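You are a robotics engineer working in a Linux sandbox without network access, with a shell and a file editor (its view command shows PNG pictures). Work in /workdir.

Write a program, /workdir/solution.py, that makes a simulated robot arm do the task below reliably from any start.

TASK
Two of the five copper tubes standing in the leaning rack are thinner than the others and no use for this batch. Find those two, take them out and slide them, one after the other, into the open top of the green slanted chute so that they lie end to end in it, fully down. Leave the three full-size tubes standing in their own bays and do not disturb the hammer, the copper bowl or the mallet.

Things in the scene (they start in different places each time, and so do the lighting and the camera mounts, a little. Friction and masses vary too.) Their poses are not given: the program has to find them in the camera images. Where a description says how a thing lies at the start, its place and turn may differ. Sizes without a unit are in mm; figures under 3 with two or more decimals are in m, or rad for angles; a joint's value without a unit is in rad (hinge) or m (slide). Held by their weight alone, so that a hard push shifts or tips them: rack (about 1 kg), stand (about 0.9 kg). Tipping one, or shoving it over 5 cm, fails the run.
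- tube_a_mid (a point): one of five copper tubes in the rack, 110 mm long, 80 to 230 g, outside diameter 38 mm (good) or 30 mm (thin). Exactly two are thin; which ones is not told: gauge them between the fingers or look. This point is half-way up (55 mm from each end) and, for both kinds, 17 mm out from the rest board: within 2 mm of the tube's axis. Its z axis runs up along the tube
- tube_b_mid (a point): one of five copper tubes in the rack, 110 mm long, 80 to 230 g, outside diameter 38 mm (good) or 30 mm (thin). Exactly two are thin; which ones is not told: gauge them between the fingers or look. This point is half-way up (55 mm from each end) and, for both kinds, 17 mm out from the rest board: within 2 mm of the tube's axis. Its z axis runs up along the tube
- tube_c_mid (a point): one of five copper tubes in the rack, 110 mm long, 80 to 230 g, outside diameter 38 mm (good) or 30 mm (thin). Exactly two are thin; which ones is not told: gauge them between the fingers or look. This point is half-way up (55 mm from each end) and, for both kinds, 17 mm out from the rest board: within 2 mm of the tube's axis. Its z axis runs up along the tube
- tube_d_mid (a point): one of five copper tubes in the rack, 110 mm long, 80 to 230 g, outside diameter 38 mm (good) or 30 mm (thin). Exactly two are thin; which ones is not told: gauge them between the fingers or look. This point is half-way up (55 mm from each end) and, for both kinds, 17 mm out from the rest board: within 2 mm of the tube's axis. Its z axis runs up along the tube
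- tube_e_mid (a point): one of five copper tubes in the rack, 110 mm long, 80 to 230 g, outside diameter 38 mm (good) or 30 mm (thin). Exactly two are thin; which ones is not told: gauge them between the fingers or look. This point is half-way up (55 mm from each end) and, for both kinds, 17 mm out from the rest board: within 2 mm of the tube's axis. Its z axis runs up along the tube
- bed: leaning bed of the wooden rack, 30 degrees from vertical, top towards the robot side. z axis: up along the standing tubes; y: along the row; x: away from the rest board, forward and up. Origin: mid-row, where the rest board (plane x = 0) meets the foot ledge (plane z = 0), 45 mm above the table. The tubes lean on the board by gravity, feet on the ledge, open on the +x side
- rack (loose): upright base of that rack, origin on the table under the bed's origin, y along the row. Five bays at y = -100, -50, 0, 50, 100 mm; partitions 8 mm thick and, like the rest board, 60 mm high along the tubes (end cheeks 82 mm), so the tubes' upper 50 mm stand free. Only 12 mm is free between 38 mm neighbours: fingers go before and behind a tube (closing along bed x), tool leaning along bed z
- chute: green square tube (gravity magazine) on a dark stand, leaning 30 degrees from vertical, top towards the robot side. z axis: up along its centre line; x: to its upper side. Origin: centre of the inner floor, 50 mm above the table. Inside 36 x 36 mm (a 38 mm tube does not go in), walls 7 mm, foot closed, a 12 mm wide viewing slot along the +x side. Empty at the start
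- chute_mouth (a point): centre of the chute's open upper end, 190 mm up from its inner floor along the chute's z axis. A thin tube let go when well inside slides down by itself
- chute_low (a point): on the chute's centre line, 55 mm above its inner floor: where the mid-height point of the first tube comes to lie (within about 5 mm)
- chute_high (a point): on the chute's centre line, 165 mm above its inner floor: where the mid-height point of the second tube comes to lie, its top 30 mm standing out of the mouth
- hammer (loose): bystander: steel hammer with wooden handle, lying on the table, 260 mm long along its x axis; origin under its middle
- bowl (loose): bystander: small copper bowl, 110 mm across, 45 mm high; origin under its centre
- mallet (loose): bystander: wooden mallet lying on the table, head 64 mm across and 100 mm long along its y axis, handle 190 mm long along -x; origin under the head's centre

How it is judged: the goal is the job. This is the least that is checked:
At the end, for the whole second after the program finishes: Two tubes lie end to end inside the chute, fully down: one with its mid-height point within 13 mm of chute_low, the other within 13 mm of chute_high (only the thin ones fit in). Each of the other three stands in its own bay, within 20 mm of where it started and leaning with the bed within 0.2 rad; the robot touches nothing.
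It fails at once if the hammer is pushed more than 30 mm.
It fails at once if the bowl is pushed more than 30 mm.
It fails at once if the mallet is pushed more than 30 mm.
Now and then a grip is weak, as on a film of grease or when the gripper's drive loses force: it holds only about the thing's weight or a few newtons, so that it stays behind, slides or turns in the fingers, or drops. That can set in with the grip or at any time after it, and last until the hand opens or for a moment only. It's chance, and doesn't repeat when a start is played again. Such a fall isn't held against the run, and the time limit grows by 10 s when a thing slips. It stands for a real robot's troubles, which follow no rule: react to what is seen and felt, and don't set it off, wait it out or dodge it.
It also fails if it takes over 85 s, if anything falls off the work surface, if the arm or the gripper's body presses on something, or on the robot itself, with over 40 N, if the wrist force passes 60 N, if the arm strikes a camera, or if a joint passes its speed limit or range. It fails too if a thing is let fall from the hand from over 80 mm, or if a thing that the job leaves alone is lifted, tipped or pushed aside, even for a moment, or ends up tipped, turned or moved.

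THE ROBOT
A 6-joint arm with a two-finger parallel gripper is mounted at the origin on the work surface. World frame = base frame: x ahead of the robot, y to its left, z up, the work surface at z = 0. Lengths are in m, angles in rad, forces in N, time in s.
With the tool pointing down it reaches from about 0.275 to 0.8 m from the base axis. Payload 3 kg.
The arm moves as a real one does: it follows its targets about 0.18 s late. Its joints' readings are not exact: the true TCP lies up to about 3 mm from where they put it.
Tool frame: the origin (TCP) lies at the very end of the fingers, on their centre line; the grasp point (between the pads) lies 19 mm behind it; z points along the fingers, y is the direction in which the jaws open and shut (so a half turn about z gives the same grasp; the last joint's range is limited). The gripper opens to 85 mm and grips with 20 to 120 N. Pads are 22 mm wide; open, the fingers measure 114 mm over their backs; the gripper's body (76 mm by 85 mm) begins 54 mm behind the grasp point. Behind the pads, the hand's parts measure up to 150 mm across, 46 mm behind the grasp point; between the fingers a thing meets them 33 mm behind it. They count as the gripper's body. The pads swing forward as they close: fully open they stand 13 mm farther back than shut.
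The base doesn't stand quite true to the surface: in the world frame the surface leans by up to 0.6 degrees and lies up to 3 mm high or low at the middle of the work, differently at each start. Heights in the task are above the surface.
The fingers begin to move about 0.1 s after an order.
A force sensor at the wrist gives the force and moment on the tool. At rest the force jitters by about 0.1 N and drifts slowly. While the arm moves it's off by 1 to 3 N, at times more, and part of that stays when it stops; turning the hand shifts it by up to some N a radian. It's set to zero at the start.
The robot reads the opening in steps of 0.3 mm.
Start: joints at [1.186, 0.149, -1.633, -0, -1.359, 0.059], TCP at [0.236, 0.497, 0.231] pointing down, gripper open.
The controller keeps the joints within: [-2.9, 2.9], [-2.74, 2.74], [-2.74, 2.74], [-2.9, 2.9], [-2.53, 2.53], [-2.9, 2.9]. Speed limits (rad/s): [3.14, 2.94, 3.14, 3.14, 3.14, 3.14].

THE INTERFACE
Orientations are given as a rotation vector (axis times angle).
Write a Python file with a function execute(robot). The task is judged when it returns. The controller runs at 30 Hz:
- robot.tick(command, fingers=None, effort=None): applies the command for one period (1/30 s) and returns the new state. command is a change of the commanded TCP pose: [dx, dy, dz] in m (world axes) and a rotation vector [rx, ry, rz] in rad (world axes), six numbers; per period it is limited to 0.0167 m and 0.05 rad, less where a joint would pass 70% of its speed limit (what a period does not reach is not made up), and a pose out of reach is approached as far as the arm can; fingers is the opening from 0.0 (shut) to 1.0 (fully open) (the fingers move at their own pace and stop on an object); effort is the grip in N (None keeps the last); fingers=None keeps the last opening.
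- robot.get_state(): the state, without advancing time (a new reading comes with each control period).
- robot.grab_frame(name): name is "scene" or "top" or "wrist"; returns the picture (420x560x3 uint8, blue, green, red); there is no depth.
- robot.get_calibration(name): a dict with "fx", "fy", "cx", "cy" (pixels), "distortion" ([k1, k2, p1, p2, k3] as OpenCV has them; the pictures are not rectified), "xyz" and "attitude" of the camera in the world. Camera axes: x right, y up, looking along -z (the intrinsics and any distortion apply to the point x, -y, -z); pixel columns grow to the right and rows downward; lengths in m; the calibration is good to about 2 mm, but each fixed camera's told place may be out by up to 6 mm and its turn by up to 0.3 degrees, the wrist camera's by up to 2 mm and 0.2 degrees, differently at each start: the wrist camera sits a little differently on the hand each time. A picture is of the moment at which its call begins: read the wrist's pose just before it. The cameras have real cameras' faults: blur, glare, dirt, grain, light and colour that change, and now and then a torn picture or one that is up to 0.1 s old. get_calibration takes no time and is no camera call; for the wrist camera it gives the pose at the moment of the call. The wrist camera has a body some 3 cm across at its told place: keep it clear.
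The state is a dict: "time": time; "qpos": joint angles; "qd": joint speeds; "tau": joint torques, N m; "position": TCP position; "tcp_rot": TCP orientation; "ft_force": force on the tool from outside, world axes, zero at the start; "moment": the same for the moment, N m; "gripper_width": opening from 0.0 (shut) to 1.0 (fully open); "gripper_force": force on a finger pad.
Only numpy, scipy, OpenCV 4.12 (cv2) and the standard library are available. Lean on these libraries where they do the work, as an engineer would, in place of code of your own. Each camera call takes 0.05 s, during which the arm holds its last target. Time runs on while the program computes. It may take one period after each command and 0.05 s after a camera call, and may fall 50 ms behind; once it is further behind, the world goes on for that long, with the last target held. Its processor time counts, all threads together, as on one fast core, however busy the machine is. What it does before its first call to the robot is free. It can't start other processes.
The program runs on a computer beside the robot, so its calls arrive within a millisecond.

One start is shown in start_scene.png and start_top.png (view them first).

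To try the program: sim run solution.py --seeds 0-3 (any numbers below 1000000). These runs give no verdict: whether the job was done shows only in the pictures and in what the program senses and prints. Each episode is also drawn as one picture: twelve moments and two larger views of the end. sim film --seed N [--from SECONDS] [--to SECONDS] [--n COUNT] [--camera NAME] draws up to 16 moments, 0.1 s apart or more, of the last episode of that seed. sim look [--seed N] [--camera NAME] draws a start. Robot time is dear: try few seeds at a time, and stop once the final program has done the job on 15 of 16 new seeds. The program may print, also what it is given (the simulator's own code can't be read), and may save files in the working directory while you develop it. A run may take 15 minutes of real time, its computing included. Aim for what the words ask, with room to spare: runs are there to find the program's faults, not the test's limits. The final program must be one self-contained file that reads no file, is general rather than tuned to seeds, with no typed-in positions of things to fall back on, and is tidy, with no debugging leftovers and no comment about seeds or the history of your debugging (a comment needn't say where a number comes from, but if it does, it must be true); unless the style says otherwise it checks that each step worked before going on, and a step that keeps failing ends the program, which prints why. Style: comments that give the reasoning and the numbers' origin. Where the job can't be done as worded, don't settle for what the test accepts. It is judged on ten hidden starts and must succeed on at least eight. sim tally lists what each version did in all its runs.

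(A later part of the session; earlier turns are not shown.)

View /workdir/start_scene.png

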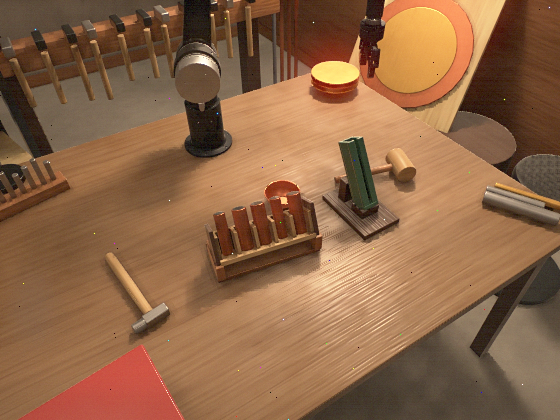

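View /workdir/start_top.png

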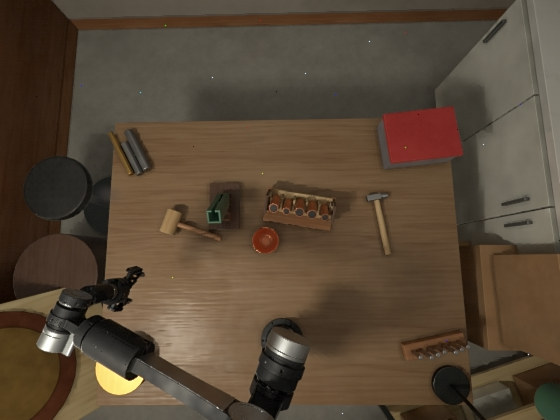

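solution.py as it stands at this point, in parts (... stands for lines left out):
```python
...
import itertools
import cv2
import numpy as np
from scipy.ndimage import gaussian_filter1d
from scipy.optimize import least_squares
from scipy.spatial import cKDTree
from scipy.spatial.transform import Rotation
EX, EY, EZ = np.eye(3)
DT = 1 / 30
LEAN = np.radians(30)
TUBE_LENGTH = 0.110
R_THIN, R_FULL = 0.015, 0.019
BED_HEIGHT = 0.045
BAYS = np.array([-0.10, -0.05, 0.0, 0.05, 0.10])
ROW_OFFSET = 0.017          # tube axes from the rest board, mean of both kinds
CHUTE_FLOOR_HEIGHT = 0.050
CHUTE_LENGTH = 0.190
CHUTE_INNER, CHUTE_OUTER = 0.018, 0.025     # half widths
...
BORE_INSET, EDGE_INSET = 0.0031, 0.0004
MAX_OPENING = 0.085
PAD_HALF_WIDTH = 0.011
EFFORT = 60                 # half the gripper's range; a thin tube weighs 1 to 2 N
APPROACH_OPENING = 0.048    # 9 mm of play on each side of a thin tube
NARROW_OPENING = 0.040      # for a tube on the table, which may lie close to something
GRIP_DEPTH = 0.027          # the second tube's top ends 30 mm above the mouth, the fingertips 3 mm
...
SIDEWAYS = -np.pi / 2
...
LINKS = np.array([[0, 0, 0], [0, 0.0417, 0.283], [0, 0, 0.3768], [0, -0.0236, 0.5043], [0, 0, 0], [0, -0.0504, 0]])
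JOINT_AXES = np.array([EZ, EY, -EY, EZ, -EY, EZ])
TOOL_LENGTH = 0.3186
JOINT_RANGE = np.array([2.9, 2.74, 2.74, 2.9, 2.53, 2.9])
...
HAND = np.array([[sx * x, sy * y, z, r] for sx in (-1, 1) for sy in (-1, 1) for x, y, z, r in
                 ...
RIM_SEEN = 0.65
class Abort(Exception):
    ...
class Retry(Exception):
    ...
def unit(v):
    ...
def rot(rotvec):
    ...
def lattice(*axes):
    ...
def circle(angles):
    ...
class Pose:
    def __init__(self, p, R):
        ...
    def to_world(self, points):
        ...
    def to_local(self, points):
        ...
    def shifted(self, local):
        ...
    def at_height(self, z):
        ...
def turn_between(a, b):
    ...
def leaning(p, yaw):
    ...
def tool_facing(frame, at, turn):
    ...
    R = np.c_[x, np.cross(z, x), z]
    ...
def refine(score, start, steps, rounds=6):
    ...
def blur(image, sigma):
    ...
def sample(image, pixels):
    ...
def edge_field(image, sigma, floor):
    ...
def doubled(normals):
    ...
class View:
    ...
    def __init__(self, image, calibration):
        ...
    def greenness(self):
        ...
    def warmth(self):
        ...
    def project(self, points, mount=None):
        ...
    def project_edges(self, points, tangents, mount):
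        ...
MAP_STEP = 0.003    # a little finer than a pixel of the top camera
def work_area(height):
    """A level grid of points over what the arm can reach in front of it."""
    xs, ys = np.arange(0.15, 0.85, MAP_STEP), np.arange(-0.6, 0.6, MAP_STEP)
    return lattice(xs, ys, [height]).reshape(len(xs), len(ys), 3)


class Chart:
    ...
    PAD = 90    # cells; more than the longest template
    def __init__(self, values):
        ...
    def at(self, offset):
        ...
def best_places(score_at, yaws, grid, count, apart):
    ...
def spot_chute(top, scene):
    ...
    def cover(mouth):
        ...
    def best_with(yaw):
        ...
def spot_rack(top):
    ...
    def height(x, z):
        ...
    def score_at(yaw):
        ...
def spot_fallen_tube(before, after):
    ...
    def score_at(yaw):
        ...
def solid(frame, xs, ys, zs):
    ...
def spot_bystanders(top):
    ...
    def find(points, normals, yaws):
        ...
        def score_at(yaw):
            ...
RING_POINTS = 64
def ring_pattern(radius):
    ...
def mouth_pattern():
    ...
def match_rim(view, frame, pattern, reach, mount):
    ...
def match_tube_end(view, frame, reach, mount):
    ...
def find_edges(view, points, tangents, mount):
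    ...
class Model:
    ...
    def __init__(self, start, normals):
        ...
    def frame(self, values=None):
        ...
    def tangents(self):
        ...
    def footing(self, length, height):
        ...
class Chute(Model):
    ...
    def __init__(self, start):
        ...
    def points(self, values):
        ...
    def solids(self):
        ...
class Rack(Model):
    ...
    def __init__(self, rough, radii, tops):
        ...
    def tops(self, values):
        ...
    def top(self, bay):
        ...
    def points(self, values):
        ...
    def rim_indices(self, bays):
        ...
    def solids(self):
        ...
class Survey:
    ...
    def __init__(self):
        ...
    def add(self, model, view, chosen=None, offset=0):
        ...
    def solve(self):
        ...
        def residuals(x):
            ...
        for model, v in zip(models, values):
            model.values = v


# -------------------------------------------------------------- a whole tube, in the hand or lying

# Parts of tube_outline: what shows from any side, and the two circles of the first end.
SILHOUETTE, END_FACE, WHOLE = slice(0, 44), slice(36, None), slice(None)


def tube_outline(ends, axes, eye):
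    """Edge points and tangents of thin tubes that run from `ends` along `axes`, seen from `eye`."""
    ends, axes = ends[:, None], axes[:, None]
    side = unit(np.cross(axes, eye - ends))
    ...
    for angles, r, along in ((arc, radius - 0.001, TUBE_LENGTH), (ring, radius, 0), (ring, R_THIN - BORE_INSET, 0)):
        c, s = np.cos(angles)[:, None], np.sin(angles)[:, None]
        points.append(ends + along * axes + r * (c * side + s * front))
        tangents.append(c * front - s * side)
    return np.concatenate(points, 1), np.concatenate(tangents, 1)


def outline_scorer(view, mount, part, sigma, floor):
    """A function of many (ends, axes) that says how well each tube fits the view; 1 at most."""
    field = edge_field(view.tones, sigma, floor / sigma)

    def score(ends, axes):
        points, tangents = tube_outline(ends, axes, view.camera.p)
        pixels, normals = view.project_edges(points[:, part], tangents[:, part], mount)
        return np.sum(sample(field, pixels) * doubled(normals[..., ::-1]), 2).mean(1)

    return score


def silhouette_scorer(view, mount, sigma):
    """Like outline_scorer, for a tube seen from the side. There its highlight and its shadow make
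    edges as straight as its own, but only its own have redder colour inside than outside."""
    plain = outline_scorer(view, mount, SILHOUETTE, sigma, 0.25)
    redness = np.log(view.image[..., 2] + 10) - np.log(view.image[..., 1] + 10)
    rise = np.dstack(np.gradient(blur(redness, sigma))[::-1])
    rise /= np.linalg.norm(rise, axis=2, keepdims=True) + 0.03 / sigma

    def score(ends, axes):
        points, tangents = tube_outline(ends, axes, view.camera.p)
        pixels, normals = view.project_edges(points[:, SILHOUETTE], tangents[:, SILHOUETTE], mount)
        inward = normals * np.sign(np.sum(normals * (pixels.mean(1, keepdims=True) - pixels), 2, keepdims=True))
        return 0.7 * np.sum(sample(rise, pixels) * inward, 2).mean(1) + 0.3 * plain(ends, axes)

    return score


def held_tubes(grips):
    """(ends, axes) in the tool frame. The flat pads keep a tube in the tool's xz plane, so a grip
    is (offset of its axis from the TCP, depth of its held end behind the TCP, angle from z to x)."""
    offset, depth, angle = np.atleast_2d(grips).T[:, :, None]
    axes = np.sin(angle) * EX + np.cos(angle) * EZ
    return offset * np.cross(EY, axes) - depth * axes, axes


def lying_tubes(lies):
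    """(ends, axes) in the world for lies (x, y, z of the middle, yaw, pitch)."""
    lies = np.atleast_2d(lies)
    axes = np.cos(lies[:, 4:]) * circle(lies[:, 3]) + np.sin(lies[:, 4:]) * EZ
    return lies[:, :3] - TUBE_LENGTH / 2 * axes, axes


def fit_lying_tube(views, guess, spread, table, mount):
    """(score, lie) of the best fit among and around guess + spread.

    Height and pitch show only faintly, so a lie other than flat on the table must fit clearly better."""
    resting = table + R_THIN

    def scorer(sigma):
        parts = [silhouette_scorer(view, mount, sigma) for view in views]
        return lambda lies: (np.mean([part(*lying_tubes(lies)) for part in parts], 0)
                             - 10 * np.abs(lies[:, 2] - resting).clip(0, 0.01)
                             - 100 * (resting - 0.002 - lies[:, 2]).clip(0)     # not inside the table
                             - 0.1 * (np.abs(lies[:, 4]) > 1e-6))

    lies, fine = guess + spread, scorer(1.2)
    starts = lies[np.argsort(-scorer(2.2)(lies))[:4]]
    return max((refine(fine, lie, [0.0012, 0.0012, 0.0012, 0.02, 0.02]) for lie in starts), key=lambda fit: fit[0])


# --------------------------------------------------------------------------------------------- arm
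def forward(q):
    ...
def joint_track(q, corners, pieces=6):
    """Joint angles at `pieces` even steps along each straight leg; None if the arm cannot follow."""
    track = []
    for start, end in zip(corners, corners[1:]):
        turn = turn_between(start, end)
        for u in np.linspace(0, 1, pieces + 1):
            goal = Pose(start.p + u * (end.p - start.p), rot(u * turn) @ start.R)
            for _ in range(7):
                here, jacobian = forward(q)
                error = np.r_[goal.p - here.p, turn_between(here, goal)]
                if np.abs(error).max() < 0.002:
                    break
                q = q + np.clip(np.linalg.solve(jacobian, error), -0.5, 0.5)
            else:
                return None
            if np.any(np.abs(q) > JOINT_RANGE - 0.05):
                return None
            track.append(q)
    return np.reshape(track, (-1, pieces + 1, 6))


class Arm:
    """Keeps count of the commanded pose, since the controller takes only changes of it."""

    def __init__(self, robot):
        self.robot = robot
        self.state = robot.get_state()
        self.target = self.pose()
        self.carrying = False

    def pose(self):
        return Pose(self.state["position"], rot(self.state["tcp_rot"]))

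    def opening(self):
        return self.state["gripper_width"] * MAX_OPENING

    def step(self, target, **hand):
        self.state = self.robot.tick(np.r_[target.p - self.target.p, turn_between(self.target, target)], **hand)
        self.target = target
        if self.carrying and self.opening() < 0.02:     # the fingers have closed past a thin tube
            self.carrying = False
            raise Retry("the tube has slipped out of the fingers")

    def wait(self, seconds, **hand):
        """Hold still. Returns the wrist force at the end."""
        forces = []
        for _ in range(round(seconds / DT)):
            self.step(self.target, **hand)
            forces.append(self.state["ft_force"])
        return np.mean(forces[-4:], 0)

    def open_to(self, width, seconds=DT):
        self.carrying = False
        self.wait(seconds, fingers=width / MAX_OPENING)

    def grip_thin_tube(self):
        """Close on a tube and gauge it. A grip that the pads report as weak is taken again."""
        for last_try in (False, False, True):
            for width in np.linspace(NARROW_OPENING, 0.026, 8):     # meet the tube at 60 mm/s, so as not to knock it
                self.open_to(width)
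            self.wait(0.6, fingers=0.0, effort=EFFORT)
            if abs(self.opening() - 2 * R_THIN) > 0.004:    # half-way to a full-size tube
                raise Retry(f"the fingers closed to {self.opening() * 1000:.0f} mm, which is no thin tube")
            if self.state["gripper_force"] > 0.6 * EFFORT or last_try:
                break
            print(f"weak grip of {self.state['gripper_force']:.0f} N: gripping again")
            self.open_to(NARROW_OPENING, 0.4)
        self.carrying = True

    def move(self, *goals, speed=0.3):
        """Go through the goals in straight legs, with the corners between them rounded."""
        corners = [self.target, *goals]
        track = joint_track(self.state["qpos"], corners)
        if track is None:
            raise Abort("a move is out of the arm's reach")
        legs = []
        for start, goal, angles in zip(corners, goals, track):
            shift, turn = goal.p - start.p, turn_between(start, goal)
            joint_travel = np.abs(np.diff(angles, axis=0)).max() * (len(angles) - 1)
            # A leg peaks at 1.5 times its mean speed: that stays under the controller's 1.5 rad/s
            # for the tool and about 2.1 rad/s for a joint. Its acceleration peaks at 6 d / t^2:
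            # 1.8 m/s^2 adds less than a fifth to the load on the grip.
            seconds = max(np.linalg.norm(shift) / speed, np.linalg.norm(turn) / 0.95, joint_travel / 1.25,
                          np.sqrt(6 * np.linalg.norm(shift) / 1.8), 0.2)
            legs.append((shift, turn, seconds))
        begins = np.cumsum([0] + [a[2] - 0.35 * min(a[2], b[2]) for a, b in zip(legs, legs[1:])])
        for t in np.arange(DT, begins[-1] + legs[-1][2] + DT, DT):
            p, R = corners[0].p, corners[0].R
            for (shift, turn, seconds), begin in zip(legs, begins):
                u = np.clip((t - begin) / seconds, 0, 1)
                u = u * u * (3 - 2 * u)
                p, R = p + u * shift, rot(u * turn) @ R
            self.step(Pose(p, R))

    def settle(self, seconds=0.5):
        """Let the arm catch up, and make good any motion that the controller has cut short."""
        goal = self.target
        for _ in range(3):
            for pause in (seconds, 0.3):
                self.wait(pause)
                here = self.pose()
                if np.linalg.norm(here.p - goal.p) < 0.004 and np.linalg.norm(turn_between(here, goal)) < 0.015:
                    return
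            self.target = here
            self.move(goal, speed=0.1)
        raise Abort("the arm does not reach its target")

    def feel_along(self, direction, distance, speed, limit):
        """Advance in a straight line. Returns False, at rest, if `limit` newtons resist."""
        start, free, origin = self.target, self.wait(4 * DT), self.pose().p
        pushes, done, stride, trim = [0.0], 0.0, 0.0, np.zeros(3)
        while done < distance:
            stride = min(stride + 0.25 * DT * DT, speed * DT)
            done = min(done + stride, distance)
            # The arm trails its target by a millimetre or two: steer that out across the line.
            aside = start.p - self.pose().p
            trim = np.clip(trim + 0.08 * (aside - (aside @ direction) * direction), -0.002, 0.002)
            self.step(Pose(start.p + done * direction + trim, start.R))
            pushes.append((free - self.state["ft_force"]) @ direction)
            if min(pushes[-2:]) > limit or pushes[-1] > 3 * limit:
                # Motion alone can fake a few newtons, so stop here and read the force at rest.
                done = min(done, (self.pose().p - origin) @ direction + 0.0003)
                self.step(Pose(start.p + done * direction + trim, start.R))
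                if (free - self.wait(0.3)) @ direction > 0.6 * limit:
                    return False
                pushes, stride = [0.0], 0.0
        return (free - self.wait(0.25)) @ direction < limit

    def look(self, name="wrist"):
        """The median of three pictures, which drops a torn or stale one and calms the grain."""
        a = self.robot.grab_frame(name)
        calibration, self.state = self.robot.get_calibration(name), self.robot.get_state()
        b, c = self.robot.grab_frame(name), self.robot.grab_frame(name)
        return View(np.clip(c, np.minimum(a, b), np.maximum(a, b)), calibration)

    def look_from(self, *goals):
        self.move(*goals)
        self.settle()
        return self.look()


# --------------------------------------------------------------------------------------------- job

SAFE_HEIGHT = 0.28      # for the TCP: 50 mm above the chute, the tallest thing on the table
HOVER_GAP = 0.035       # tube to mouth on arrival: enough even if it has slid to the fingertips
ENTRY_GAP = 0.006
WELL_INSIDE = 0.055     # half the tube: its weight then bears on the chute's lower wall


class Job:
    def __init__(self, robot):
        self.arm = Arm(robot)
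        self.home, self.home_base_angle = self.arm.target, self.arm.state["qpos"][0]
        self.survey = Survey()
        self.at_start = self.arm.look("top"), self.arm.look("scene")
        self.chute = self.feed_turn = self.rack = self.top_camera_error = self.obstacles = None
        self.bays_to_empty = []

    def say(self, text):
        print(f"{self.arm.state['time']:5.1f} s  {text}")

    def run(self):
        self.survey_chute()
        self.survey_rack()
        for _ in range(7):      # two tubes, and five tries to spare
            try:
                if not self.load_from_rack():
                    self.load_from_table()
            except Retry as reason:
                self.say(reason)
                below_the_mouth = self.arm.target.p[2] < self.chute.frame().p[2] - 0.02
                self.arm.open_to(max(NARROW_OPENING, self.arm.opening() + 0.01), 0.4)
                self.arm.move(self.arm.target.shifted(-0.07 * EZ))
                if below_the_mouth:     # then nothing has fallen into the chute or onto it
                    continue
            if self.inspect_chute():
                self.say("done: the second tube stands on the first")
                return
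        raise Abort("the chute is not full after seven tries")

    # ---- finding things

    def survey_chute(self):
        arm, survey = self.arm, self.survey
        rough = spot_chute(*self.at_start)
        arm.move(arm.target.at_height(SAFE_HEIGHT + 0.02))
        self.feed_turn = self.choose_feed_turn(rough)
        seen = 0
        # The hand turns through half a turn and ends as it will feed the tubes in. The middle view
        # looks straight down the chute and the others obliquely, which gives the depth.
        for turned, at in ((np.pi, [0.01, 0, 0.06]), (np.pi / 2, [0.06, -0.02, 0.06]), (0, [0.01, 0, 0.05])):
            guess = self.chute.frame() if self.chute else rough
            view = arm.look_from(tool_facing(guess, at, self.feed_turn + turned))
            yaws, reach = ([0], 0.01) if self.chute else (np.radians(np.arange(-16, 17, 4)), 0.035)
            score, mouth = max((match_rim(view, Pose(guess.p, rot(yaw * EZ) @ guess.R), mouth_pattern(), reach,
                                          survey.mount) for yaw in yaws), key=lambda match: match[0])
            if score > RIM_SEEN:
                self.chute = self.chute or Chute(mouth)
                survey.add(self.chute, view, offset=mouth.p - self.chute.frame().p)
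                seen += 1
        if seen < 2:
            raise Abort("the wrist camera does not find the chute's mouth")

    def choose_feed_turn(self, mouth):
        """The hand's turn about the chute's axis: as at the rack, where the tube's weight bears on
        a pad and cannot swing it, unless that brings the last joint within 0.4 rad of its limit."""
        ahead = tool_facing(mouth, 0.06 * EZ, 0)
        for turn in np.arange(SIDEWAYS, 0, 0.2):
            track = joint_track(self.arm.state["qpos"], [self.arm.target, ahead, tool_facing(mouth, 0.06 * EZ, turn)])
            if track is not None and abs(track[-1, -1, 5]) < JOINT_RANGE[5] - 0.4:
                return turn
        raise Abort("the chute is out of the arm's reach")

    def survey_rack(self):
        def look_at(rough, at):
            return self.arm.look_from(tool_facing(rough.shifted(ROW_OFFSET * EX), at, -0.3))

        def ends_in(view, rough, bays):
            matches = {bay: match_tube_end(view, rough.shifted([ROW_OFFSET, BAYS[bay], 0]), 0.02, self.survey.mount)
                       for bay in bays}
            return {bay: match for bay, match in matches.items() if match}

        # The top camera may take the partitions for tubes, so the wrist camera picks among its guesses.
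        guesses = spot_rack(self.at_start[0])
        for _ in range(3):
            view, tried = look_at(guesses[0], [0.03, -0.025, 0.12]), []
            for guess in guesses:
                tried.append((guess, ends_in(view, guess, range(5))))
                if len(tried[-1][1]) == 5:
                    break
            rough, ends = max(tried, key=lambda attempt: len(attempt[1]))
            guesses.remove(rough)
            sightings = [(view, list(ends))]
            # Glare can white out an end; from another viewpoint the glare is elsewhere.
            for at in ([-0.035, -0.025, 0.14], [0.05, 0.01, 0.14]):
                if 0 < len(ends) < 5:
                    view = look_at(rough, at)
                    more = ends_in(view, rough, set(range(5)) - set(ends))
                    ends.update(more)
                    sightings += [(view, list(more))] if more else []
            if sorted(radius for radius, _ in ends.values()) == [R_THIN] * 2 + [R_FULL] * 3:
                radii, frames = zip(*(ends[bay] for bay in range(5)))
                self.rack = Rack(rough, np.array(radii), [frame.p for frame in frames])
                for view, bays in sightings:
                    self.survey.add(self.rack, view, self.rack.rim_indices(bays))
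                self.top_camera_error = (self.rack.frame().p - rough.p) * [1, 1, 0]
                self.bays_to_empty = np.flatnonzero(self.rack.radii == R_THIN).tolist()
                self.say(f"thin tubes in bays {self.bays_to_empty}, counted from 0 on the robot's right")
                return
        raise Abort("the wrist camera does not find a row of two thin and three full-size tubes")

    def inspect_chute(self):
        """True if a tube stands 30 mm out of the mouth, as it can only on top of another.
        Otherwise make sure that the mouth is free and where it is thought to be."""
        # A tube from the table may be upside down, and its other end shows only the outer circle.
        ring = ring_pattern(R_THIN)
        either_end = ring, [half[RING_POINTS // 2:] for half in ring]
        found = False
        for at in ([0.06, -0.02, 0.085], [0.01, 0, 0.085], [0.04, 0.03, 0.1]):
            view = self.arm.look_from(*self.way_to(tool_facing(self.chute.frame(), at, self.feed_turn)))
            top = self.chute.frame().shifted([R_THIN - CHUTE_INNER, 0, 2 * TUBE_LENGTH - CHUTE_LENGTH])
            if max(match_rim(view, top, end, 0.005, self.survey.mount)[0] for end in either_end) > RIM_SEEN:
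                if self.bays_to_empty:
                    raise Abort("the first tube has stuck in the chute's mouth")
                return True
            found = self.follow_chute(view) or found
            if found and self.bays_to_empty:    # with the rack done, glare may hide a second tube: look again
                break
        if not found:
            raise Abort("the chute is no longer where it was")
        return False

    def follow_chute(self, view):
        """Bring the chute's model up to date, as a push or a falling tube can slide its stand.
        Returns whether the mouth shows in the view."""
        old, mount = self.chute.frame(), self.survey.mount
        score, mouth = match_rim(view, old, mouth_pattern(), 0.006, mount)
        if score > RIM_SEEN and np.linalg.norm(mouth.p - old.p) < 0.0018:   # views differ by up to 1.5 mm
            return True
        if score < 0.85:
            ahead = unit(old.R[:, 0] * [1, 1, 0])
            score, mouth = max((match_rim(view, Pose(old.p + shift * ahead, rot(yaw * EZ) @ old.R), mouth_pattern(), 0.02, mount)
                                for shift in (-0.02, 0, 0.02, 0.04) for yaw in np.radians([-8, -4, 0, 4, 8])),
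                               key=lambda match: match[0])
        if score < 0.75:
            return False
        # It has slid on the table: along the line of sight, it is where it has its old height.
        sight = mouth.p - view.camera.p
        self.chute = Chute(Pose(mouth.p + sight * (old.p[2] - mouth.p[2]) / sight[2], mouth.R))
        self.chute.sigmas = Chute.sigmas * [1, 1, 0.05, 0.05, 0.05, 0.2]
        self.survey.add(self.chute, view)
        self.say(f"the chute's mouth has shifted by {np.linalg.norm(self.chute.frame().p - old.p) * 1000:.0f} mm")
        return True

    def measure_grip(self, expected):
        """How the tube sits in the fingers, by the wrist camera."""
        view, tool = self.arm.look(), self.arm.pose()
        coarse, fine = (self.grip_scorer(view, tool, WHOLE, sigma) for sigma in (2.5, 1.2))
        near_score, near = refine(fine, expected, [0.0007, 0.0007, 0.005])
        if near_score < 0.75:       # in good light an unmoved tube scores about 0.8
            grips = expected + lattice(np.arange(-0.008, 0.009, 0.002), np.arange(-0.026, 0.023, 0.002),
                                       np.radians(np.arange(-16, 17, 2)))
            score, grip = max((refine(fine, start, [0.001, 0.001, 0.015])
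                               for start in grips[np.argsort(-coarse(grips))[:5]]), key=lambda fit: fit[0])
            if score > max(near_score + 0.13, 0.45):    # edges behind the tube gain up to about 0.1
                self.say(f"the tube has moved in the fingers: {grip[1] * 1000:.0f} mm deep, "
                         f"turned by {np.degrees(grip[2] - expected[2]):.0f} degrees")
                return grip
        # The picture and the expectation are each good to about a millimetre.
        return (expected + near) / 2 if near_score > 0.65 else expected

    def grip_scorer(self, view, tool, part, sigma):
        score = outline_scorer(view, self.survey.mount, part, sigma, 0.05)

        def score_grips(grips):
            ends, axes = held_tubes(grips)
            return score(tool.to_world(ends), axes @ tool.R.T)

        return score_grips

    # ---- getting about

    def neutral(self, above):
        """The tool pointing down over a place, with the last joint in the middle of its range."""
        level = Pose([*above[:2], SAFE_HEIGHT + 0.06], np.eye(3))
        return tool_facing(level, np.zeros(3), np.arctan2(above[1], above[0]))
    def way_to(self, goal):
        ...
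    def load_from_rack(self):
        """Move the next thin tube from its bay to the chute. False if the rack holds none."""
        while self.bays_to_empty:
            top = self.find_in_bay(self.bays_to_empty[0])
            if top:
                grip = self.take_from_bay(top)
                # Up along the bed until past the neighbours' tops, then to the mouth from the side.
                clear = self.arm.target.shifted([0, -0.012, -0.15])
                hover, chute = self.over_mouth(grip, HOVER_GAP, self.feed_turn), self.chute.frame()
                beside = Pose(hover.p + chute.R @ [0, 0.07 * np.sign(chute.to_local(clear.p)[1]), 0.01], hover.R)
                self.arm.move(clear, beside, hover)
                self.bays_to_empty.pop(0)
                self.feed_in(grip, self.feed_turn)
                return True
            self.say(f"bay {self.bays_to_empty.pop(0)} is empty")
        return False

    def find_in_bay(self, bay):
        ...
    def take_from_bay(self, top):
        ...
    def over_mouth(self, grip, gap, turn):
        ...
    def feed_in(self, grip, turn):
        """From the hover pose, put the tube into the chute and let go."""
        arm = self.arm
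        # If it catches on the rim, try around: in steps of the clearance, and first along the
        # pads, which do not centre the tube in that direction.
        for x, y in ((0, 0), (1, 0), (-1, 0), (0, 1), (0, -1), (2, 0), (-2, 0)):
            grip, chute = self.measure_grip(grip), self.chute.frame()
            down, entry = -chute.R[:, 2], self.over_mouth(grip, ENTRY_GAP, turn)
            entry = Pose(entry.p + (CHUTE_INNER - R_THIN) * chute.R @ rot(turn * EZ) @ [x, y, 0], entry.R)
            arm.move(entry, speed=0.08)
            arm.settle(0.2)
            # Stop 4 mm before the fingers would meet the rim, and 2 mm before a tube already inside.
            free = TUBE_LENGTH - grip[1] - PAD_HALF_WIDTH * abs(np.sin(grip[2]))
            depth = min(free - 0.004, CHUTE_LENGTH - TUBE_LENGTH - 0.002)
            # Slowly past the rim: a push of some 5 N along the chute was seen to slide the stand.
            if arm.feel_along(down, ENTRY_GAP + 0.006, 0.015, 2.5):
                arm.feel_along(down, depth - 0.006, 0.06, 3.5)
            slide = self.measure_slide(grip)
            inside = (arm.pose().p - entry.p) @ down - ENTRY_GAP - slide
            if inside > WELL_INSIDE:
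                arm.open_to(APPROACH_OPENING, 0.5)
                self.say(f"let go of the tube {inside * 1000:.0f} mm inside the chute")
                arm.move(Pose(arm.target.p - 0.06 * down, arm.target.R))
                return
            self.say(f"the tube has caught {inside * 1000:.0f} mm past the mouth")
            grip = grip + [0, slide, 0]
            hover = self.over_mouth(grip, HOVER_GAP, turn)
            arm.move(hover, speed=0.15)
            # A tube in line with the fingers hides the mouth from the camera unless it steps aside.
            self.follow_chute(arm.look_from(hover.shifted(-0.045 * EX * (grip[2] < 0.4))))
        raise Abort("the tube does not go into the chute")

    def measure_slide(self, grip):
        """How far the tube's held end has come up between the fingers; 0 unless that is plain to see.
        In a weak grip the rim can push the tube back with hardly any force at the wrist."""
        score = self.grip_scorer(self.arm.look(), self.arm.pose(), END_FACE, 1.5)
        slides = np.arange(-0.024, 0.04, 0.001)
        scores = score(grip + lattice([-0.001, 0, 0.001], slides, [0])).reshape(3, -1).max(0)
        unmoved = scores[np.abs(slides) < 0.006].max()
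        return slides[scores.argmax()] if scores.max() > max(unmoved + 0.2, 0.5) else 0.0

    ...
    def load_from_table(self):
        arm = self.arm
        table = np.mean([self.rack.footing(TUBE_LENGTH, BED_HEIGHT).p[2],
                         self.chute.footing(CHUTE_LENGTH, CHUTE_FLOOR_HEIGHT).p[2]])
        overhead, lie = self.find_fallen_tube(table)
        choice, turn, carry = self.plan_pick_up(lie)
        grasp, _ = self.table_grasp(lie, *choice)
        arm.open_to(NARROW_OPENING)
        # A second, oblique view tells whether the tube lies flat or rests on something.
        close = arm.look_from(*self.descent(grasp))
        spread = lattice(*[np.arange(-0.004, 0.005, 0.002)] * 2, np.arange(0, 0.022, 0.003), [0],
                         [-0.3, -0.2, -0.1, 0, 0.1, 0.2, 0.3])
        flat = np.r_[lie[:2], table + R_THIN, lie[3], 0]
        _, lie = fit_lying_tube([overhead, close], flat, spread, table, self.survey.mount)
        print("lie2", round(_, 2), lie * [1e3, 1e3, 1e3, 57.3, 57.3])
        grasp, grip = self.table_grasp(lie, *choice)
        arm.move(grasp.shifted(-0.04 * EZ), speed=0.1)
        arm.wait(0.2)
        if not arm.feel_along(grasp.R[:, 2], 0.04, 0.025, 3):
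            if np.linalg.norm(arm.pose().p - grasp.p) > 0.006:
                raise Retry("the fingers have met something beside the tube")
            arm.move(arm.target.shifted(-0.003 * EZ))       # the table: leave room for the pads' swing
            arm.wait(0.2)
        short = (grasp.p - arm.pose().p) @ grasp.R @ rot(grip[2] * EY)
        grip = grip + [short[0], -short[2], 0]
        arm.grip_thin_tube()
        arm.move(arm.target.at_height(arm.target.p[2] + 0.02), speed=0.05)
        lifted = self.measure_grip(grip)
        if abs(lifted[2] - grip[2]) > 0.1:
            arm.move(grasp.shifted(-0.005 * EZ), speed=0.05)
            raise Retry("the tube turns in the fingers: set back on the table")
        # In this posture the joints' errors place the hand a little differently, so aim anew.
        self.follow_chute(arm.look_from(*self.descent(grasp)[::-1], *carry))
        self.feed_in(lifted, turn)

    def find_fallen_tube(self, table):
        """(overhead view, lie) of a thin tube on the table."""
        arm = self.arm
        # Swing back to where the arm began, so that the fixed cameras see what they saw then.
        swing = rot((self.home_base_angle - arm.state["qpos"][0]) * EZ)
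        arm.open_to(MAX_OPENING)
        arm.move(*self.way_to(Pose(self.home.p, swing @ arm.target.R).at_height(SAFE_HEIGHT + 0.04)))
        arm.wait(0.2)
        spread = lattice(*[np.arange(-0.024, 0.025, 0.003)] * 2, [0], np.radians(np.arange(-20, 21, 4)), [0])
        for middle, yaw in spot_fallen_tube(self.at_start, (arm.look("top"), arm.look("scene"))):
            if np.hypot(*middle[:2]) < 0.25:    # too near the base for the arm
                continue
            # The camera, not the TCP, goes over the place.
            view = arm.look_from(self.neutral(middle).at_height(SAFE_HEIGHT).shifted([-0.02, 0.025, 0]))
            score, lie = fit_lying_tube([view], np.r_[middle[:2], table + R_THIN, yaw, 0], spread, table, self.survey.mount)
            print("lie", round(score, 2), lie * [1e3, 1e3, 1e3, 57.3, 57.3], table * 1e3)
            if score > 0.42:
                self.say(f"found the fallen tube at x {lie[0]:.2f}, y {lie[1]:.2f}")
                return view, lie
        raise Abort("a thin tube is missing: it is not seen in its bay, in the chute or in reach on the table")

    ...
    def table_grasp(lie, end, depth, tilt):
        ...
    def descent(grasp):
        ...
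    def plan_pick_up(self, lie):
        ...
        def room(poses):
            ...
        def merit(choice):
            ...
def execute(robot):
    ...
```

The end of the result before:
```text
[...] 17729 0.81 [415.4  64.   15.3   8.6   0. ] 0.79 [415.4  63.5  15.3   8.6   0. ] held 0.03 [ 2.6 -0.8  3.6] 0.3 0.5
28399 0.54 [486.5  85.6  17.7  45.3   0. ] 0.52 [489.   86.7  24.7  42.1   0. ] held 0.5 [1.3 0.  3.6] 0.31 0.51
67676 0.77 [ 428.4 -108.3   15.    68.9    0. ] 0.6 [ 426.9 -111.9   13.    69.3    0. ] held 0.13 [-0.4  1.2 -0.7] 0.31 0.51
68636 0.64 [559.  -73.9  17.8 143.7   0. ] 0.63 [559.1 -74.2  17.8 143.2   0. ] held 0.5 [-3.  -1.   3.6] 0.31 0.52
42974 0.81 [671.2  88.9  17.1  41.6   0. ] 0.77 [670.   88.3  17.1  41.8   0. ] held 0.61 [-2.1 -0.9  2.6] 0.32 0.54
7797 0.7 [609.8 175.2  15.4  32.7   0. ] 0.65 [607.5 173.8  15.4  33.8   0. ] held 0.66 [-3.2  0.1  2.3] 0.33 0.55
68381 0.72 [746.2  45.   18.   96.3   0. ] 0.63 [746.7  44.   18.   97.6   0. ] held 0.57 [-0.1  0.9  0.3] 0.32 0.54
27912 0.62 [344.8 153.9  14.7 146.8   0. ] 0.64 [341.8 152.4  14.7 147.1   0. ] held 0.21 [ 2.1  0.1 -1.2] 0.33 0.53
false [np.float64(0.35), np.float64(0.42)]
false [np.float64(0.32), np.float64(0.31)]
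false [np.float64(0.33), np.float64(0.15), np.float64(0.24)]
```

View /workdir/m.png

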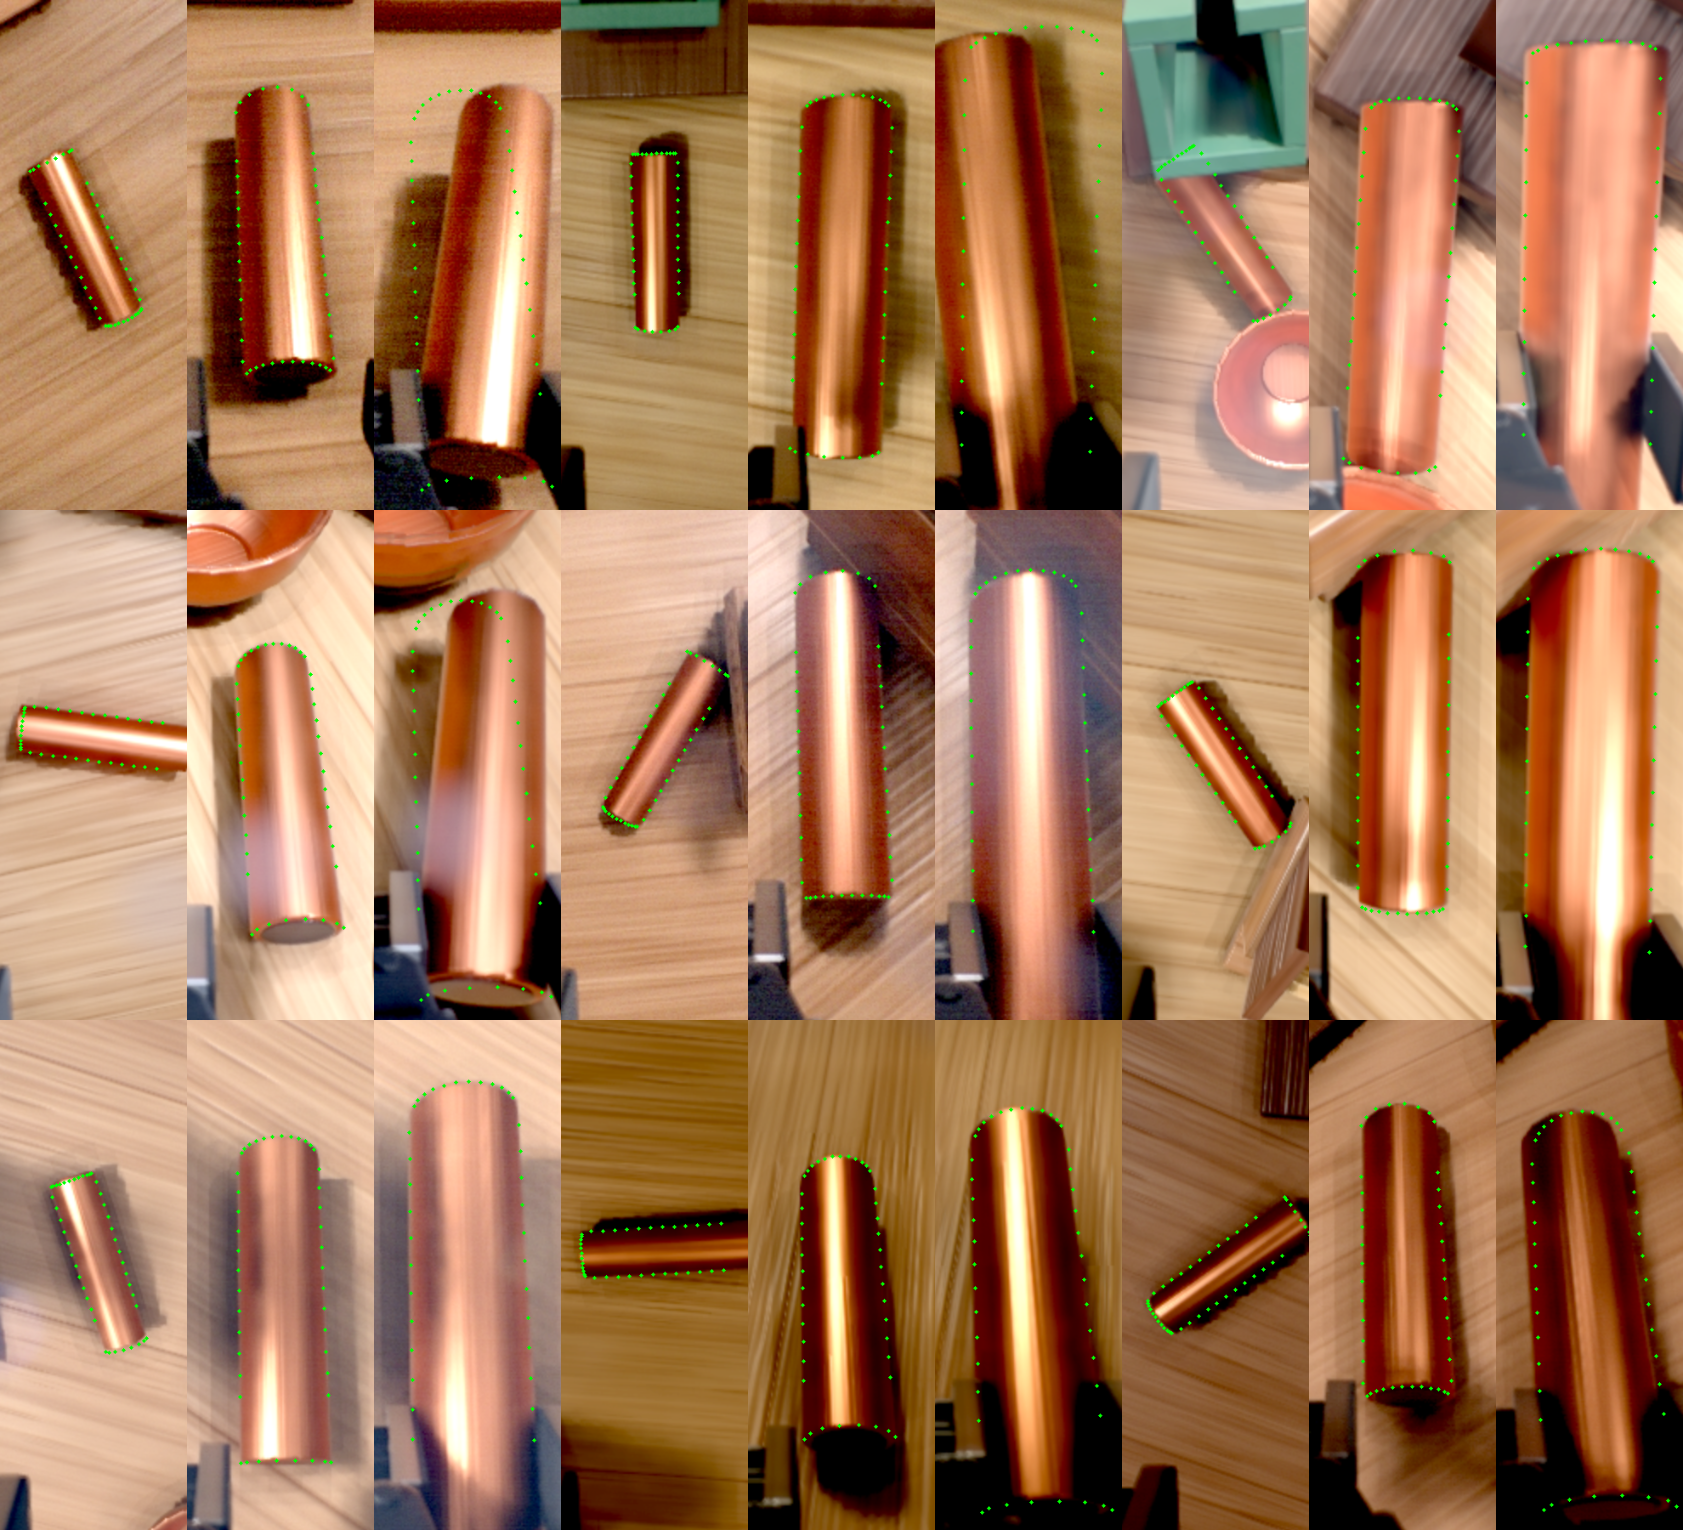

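```bash
cd /workdir; python3 - <<'E'
s=open('/workdir/solution.py').read()
def rep(a,b):
    global s
    assert s.count(a)==1,(s.count(a),a)
    s=s.replace(a,b)
a=s.index("def fit_lying_tube");b=s.index("    lies, fine = guess + spread")
s=s[:a]+'''def fit_lying_tube(views, guess, spread, table, mount):
    """(score, lie) of the best fit among and around guess + spread."""
    def oddness(lies):
        # Height and pitch show only faintly, so any lie but flat on the table must fit clearly better.
        pitch = np.abs(lies[:, 4])
        above = lies[:, 2] - TUBE_LENGTH / 2 * np.sin(pitch) - R_THIN - table
        return 0.05 * (pitch > 1e-6) + 10 * np.abs(above).clip(0, 0.01) + 100 * (-0.003 - above).clip(0)

    def scorer(sigma):
        parts = [silhouette_scorer(view, mount, sigma) for view in views]
        return lambda lies: np.mean([part(*lying_tubes(lies)) for part in parts], 0) - oddness(lies)

'''+s[b:]
rep('''def lying_tubes(lies):''','''def over_grips(score, tool):
    """Turns a score of (ends, axes) in the world into one of grips, for the given tool pose."""
    def score_grips(grips):
        ends, axes = held_tubes(grips)
        return score(tool.to_world(ends), axes @ tool.R.T)

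    return score_grips


def is_slanted(grip):
    """True for a grip from the table, in which the camera sees the tube's side rather than its end."""
    return grip[2] > 0.4


def lying_tubes(lies):''')
a=s.index("    def grip_scorer");b=s.index("    # ---- getting about")
s=s[:a]+s[b:]
rep('''        view, tool = self.arm.look(), self.arm.pose()
        coarse, fine = (self.grip_scorer(view, tool, WHOLE, sigma) for sigma in (2.5, 1.2))
''','''        view, tool = self.arm.look(), self.arm.pose()
        scorer = silhouette_scorer if is_slanted(expected) else outline_scorer
        coarse, fine = (over_grips(scorer(view, self.survey.mount, sigma), tool) for sigma in (2.5, 1.2))
''')
rep("def outline_scorer(view, mount, part, sigma, floor):","def outline_scorer(view, mount, sigma, part=slice(None), floor=0.05):")
rep("outline_scorer(view, mount, SILHOUETTE, sigma, 0.25)","outline_scorer(view, mount, sigma, SILHOUETTE, 0.25)     # a high floor, against the table's grain")
rep("SILHOUETTE, END_FACE, WHOLE = slice(0, 44), slice(36, None), slice(None)","SILHOUETTE, END_FACE = slice(0, 44), slice(36, None)")
rep("score = self.grip_scorer(self.arm.look(), self.arm.pose(), END_FACE, 1.5)","score = over_grips(outline_scorer(self.arm.look(), self.survey.mount, 1.5, END_FACE), self.arm.pose())")
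rep("hover.shifted(-0.045 * EX * (grip[2] < 0.4))","hover if is_slanted(grip) else hover.shifted(-0.045 * EX)")
rep('''        lifted = self.measure_grip(grip)
        if abs(lifted[2] - grip[2]) > 0.1:
            arm.move(grasp.shifted(-0.005 * EZ), speed=0.05)
            raise Retry("the tube turns in the fingers: set back on the table")
''','''        # A tube that sits as planned scores about 0.5 or more; one wedged askew about 0.2 or less.
        score = over_grips(silhouette_scorer(arm.look(), self.survey.mount, 1.2), arm.pose())
        if refine(score, grip, [0.001, 0.001, 0.015])[0] < 0.33:
            arm.move(grasp.shifted(-0.005 * EZ), speed=0.05)
            raise Retry("the tube sits badly in the fingers: set back on the table")
''')
rep("self.feed_in(lifted, turn)","self.feed_in(grip, turn)")
rep("if score > 0.42:","if score > 0.47:    # tubes score 0.54 or more, other things up to 0.42")
rep('''                # Up along the bed until past the neighbours' tops, then to the mouth from the side.
                clear = self.arm.target.shifted([0, -0.012, -0.15])
''','''                # Straight up past the neighbours' tops, so that a slipping tube would land in its
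                # bay again; then to the mouth from the side.
                clear = self.arm.target.at_height(self.arm.target.p[2] + 0.15)
''')
rep("np.arange(-0.6, 0.6, MAP_STEP)","np.arange(-0.66, 0.66, MAP_STEP)")
open('/workdir/solution.py','w').write(s)
E
cat > inj.py <<'E'
def DROP(key):
    g=np.random.default_rng(key+1); n=int(g.integers(1,3)); t=round(g.uniform(1.5,3.4),2)
    return (n,t,0.2)
E
cat solution.py rec.py inj.py > dev.py; sim run dev.py --seeds 29-36
```

```text
seed 29: ran (63.11 s, 3.42 s of it while the program computed)
  peaks (forces smoothed over 0.04 s; joint_speed as a share of its limit): {'wrist_N': 9.15, 'joint_speed': 0.53}
  printed:
    key 71141 (2, 1.7, 0.2)
     10.3 s  thin tubes in bays [1, 4], counted from 0 on the robot's right
     22.2 s  let go of the tube 78 mm inside the chute
    INJECT 29.5 [470.1 -39.6 204.1]
     29.9 s  the tube has slipped out of the fingers
     35.4 s  bay 4 is empty
    lie 0.73 [687.6 -84.6  17.9 164.6   0. ] 2.6830853620175357
     41.3 s  found the fallen tube at x 0.69, y -0.08
    room [12, 12, 12, 12, 12, 12, 12, 12, 12, 12, 12, 12, 12, 10, -37, -47]
    plan (-1, 0.036, np.float64(0.5235987755982988)) 0 False
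    lie2 0.72 [686.8 -84.3  17.7 165.1   0. ]
    [force drop] 47.7 21
    weak grip of 8 N: gripping again
     58.0 s  let go of the tube 60 mm inside the chute
     61.7 s  done: the second tube stands on the first
seed 30: ran (41.73 s, 1.53 s of it while the program computed)
  peaks (forces smoothed over 0.04 s; joint_speed as a share of its limit): {'wrist_N': 11.56, 'joint_speed': 0.55}
  printed:
    key 75851 (1, 1.8, 0.2)
     10.8 s  thin tubes in bays [0, 1], counted from 0 on the robot's right
    [force drop] 15.5 14
    weak grip of 4 N: gripping again
     24.4 s  let go of the tube 78 mm inside the chute
     38.8 s  let go of the tube 78 mm inside the chute
     40.3 s  done: the second tube stands on the first
seed 31: ran (80.7 s, 5.22 s of it while the program computed)
  peaks (forces smoothed over 0.04 s; joint_speed as a share of its limit): {'wrist_N': 46.03, 'joint_speed': 0.56}
  printed:
    key 4468 (1, 2.36, 0.2)
     10.5 s  thin tubes in bays [0, 2], counted from 0 on the robot's right
    INJECT 17.3 [490.3 -91.6 308.4]
     17.8 s  the tube has slipped out of the fingers
     23.9 s  bay 0 is empty
     34.7 s  let go of the tube 78 mm inside the chute
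    lie 0.74 [484.2 150.8  18.1 105.5   0. ] 3.0907222046238356
     42.6 s  found the fallen tube at x 0.48, y 0.15
    room [12, 9, 8, -1, -9, -22, -22, -35, -49, -50, -50, -50, -51, -52, -53, -53]
    plan (-1, 0.022, np.float64(0.0)) -30 False
    lie2 0.53 [484.  149.4  18.1 106.3   0. ]
     48.9 s  the fingers have met something beside the tube
    lie 0.73 [478.6 150.3  18.1 105.5   0. ] 3.0907222046238356
     54.2 s  found the fallen tube at x 0.48, y 0.15
    room [12, 8, 4, -1, -9, -20, -22, -32, -45, -46, -46, -47, -48, -51, -52, -53]
    plan (-1, 0.022, np.float64(0.0)) -30 False
    lie2 0.51 [478.6 147.8  18.1 106.1   0. ]
     59.7 s  the fingers have met something beside the tube
    lie 0.74 [472.9 148.1  18.1 105.5   0. ] 3.0907222046238356
     65.0 s  found the fallen tube at x 0.47, y 0.15
    room [12, 6, -1, -5, -6, -18, -18, -29, -39, -41, -41, -42, -42, -47, -51, -52]
    plan (-1, 0.022, np.float64(0.0)) -30 False
    lie2 0.5 [472.7 146.9  18.2 106.1   0. ]
     70.4 s  the fingers have met something beside the tube
    lie 0.46 [443.9 137.2  18.1 104.5   0. ] 3.0907222046238356
    lie 0.26 [372.3  33.1  18.1 163.1   0. ] 3.0907222046238356
    lie 0.14 [307.9 113.2  18.1  90.5   0. ] 3.0907222046238356
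    stopped: a thin tube is missing: it is not seen in its bay, in the chute or in reach on the table
seed 32: ran (46.34 s, 2.42 s of it while the program computed)
  peaks (forces smoothed over 0.04 s; joint_speed as a share of its limit): {'wrist_N': 10.55, 'joint_speed': 0.52}
  printed:
    key 7350 (1, 1.83, 0.2)
     10.5 s  thin tubes in bays [2, 4], counted from 0 on the robot's right
    INJECT 16.8 [ 502.1 -129.6  194.4]
     17.3 s  the tube has slipped out of the fingers
     22.8 s  bay 2 is empty
     33.2 s  let go of the tube 78 mm inside the chute
    lie 0.17 [374.6 -97.4  18.8 177.7   0. ] 3.8278483107903676
    lie 0.3 [381.2  28.8  18.8  65.7   0. ] 3.8278483107903676
    lie 0.13 [314.7 -80.9  18.8 177.    0. ] 3.8278483107903676
    stopped: a thin tube is missing: it is not seen in its bay, in the chute or in reach on the table
seed 33: ran (61.15 s, 3.58 s of it while the program computed)
  peaks (forces smoothed over 0.04 s; joint_speed as a share of its limit): {'wrist_N': 21.03, 'joint_speed': 0.56}
  printed:
    key 17729 (1, 3.14, 0.2)
     10.6 s  thin tubes in bays [2, 3], counted from 0 on the robot's right
    INJECT 18.4 [429.3  61.1 324.4]
     18.8 s  the tube has slipped out of the fingers
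     32.5 s  let go of the tube 78 mm inside the chute
    lie 0.71 [322.6  48.6  15.2   8.4   0. ] 0.1735845678175335
     40.5 s  found the fallen tube at x 0.32, y 0.05
    room [12, 12, 12, 12, 12, 12, 12, 3, -39, -41, -52, -53, -53, -53, -54, -54]
    plan (1, 0.022, np.float64(0.0)) 0 False
    lie2 0.73 [321.2  47.7  15.2   8.4   0. ]
     55.8 s  let go of the tube 73 mm inside the chute
     59.8 s  done: the second tube stands on the first
seed 34: ran (61.58 s, 3.32 s of it while the program computed)
  peaks (forces smoothed over 0.04 s; joint_speed as a share of its limit): {'wrist_N': 26.47, 'joint_speed': 0.51}
  printed:
    key 56056 (2, 3.1, 0.2)
     10.7 s  thin tubes in bays [0, 1], counted from 0 on the robot's right
     22.6 s  let go of the tube 79 mm inside the chute
    INJECT 31.8 [527.5  93.9 319.5]
     32.3 s  the tube has slipped out of the fingers
    lie 0.62 [468.2 292.4  14.2  44.4   0. ] -0.7584854223004547
     41.0 s  found the fallen tube at x 0.47, y 0.29
    room [3, 1, 0, 0, -1, -2, -6, -6, -7, -7, -7, -7, -11, -21, -27, -28]
    plan (1, 0.022, np.float64(0.5235987755982988)) 0 False
    lie2 0.42 [468.1 292.   14.2  43.8   0. ]
     46.2 s  the fingers have met something beside the tube
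    lie 0.6 [466.4 293.3  14.2  43.6   0. ] -0.7584854223004547
     50.9 s  found the fallen tube at x 0.47, y 0.29
    room [4, 3, 2, 2, 2, 0, -5, -7, -7, -7, -7, -8, -11, -21, -27, -28]
    plan (1, 0.022, np.float64(0.2617993877991494)) 0 False
    lie2 0.5 [466.  290.4  14.2  46.4   0. ]
     55.2 s  the fingers have met something beside the tube
    lie 0.7 [478.  280.2  14.2  37.6   0. ] -0.7584854223004547
     59.9 s  found the fallen tube at x 0.48, y 0.28
    room [-6, -6, -7, -7, -7, -7, -7, -7, -7, -8, -8, -8, -11, -21, -27, -27]
    stopped: the fallen tube lies where the hand cannot take it without touching something else
seed 35: ran (24.25 s, 3.22 s of it while the program computed)
  peaks (forces smoothed over 0.04 s; joint_speed as a share of its limit): {'wrist_N': 1.41, 'joint_speed': 0.57}
  printed:
    key 4282 (2, 1.53, 0.2)
    stopped: the wrist camera does not find a row of two thin and three full-size tubes
seed 36: ran (64.42 s, 2.63 s of it while the program computed)
  peaks (forces smoothed over 0.04 s; joint_speed as a share of its limit): {'wrist_N': 6.25, 'joint_speed': 0.57}
  printed:
    key 80568 (1, 2.46, 0.2)
     10.4 s  thin tubes in bays [0, 3], counted from 0 on the robot's right
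    INJECT 17.3 [ 532.3 -234.   306. ]
     17.7 s  the tube has slipped out of the fingers
     23.9 s  bay 0 is empty
     34.5 s  let go of the tube 78 mm inside the chute
    lie 0.72 [566.2  -9.3  17.1  46.6   0. ] 2.0646170153557493
     43.0 s  found the fallen tube at x 0.57, y -0.01
    room [12, 12, 12, 12, 12, 10, 9, 7, 6, 1, -1, -5, -7, -14, -20, -23]
    plan (1, 0.022, np.float64(0.7853981633974483)) 0 False
    lie2 0.61 [565.6 -10.1  16.7  47.    0. ]
     59.5 s  let go of the tube 75 mm inside the chute
     62.9 s  done: the second tube stands on the first
seed 29 drawn, picture: /workdir/pics/film_57_29.png
seed 30 drawn, picture: /workdir/pics/film_57_30.png
seed 31 drawn, picture: /workdir/pics/film_57_31.png
seed 32 drawn, picture: /workdir/pics/film_57_32.png
seed 33 drawn, picture: /workdir/pics/film_57_33.png
seed 34 drawn, picture: /workdir/pics/film_57_34.png
seed 35 drawn, picture: /workdir/pics/film_57_35.png
seed 36 drawn, picture: /workdir/pics/film_57_36.png
8 run
```

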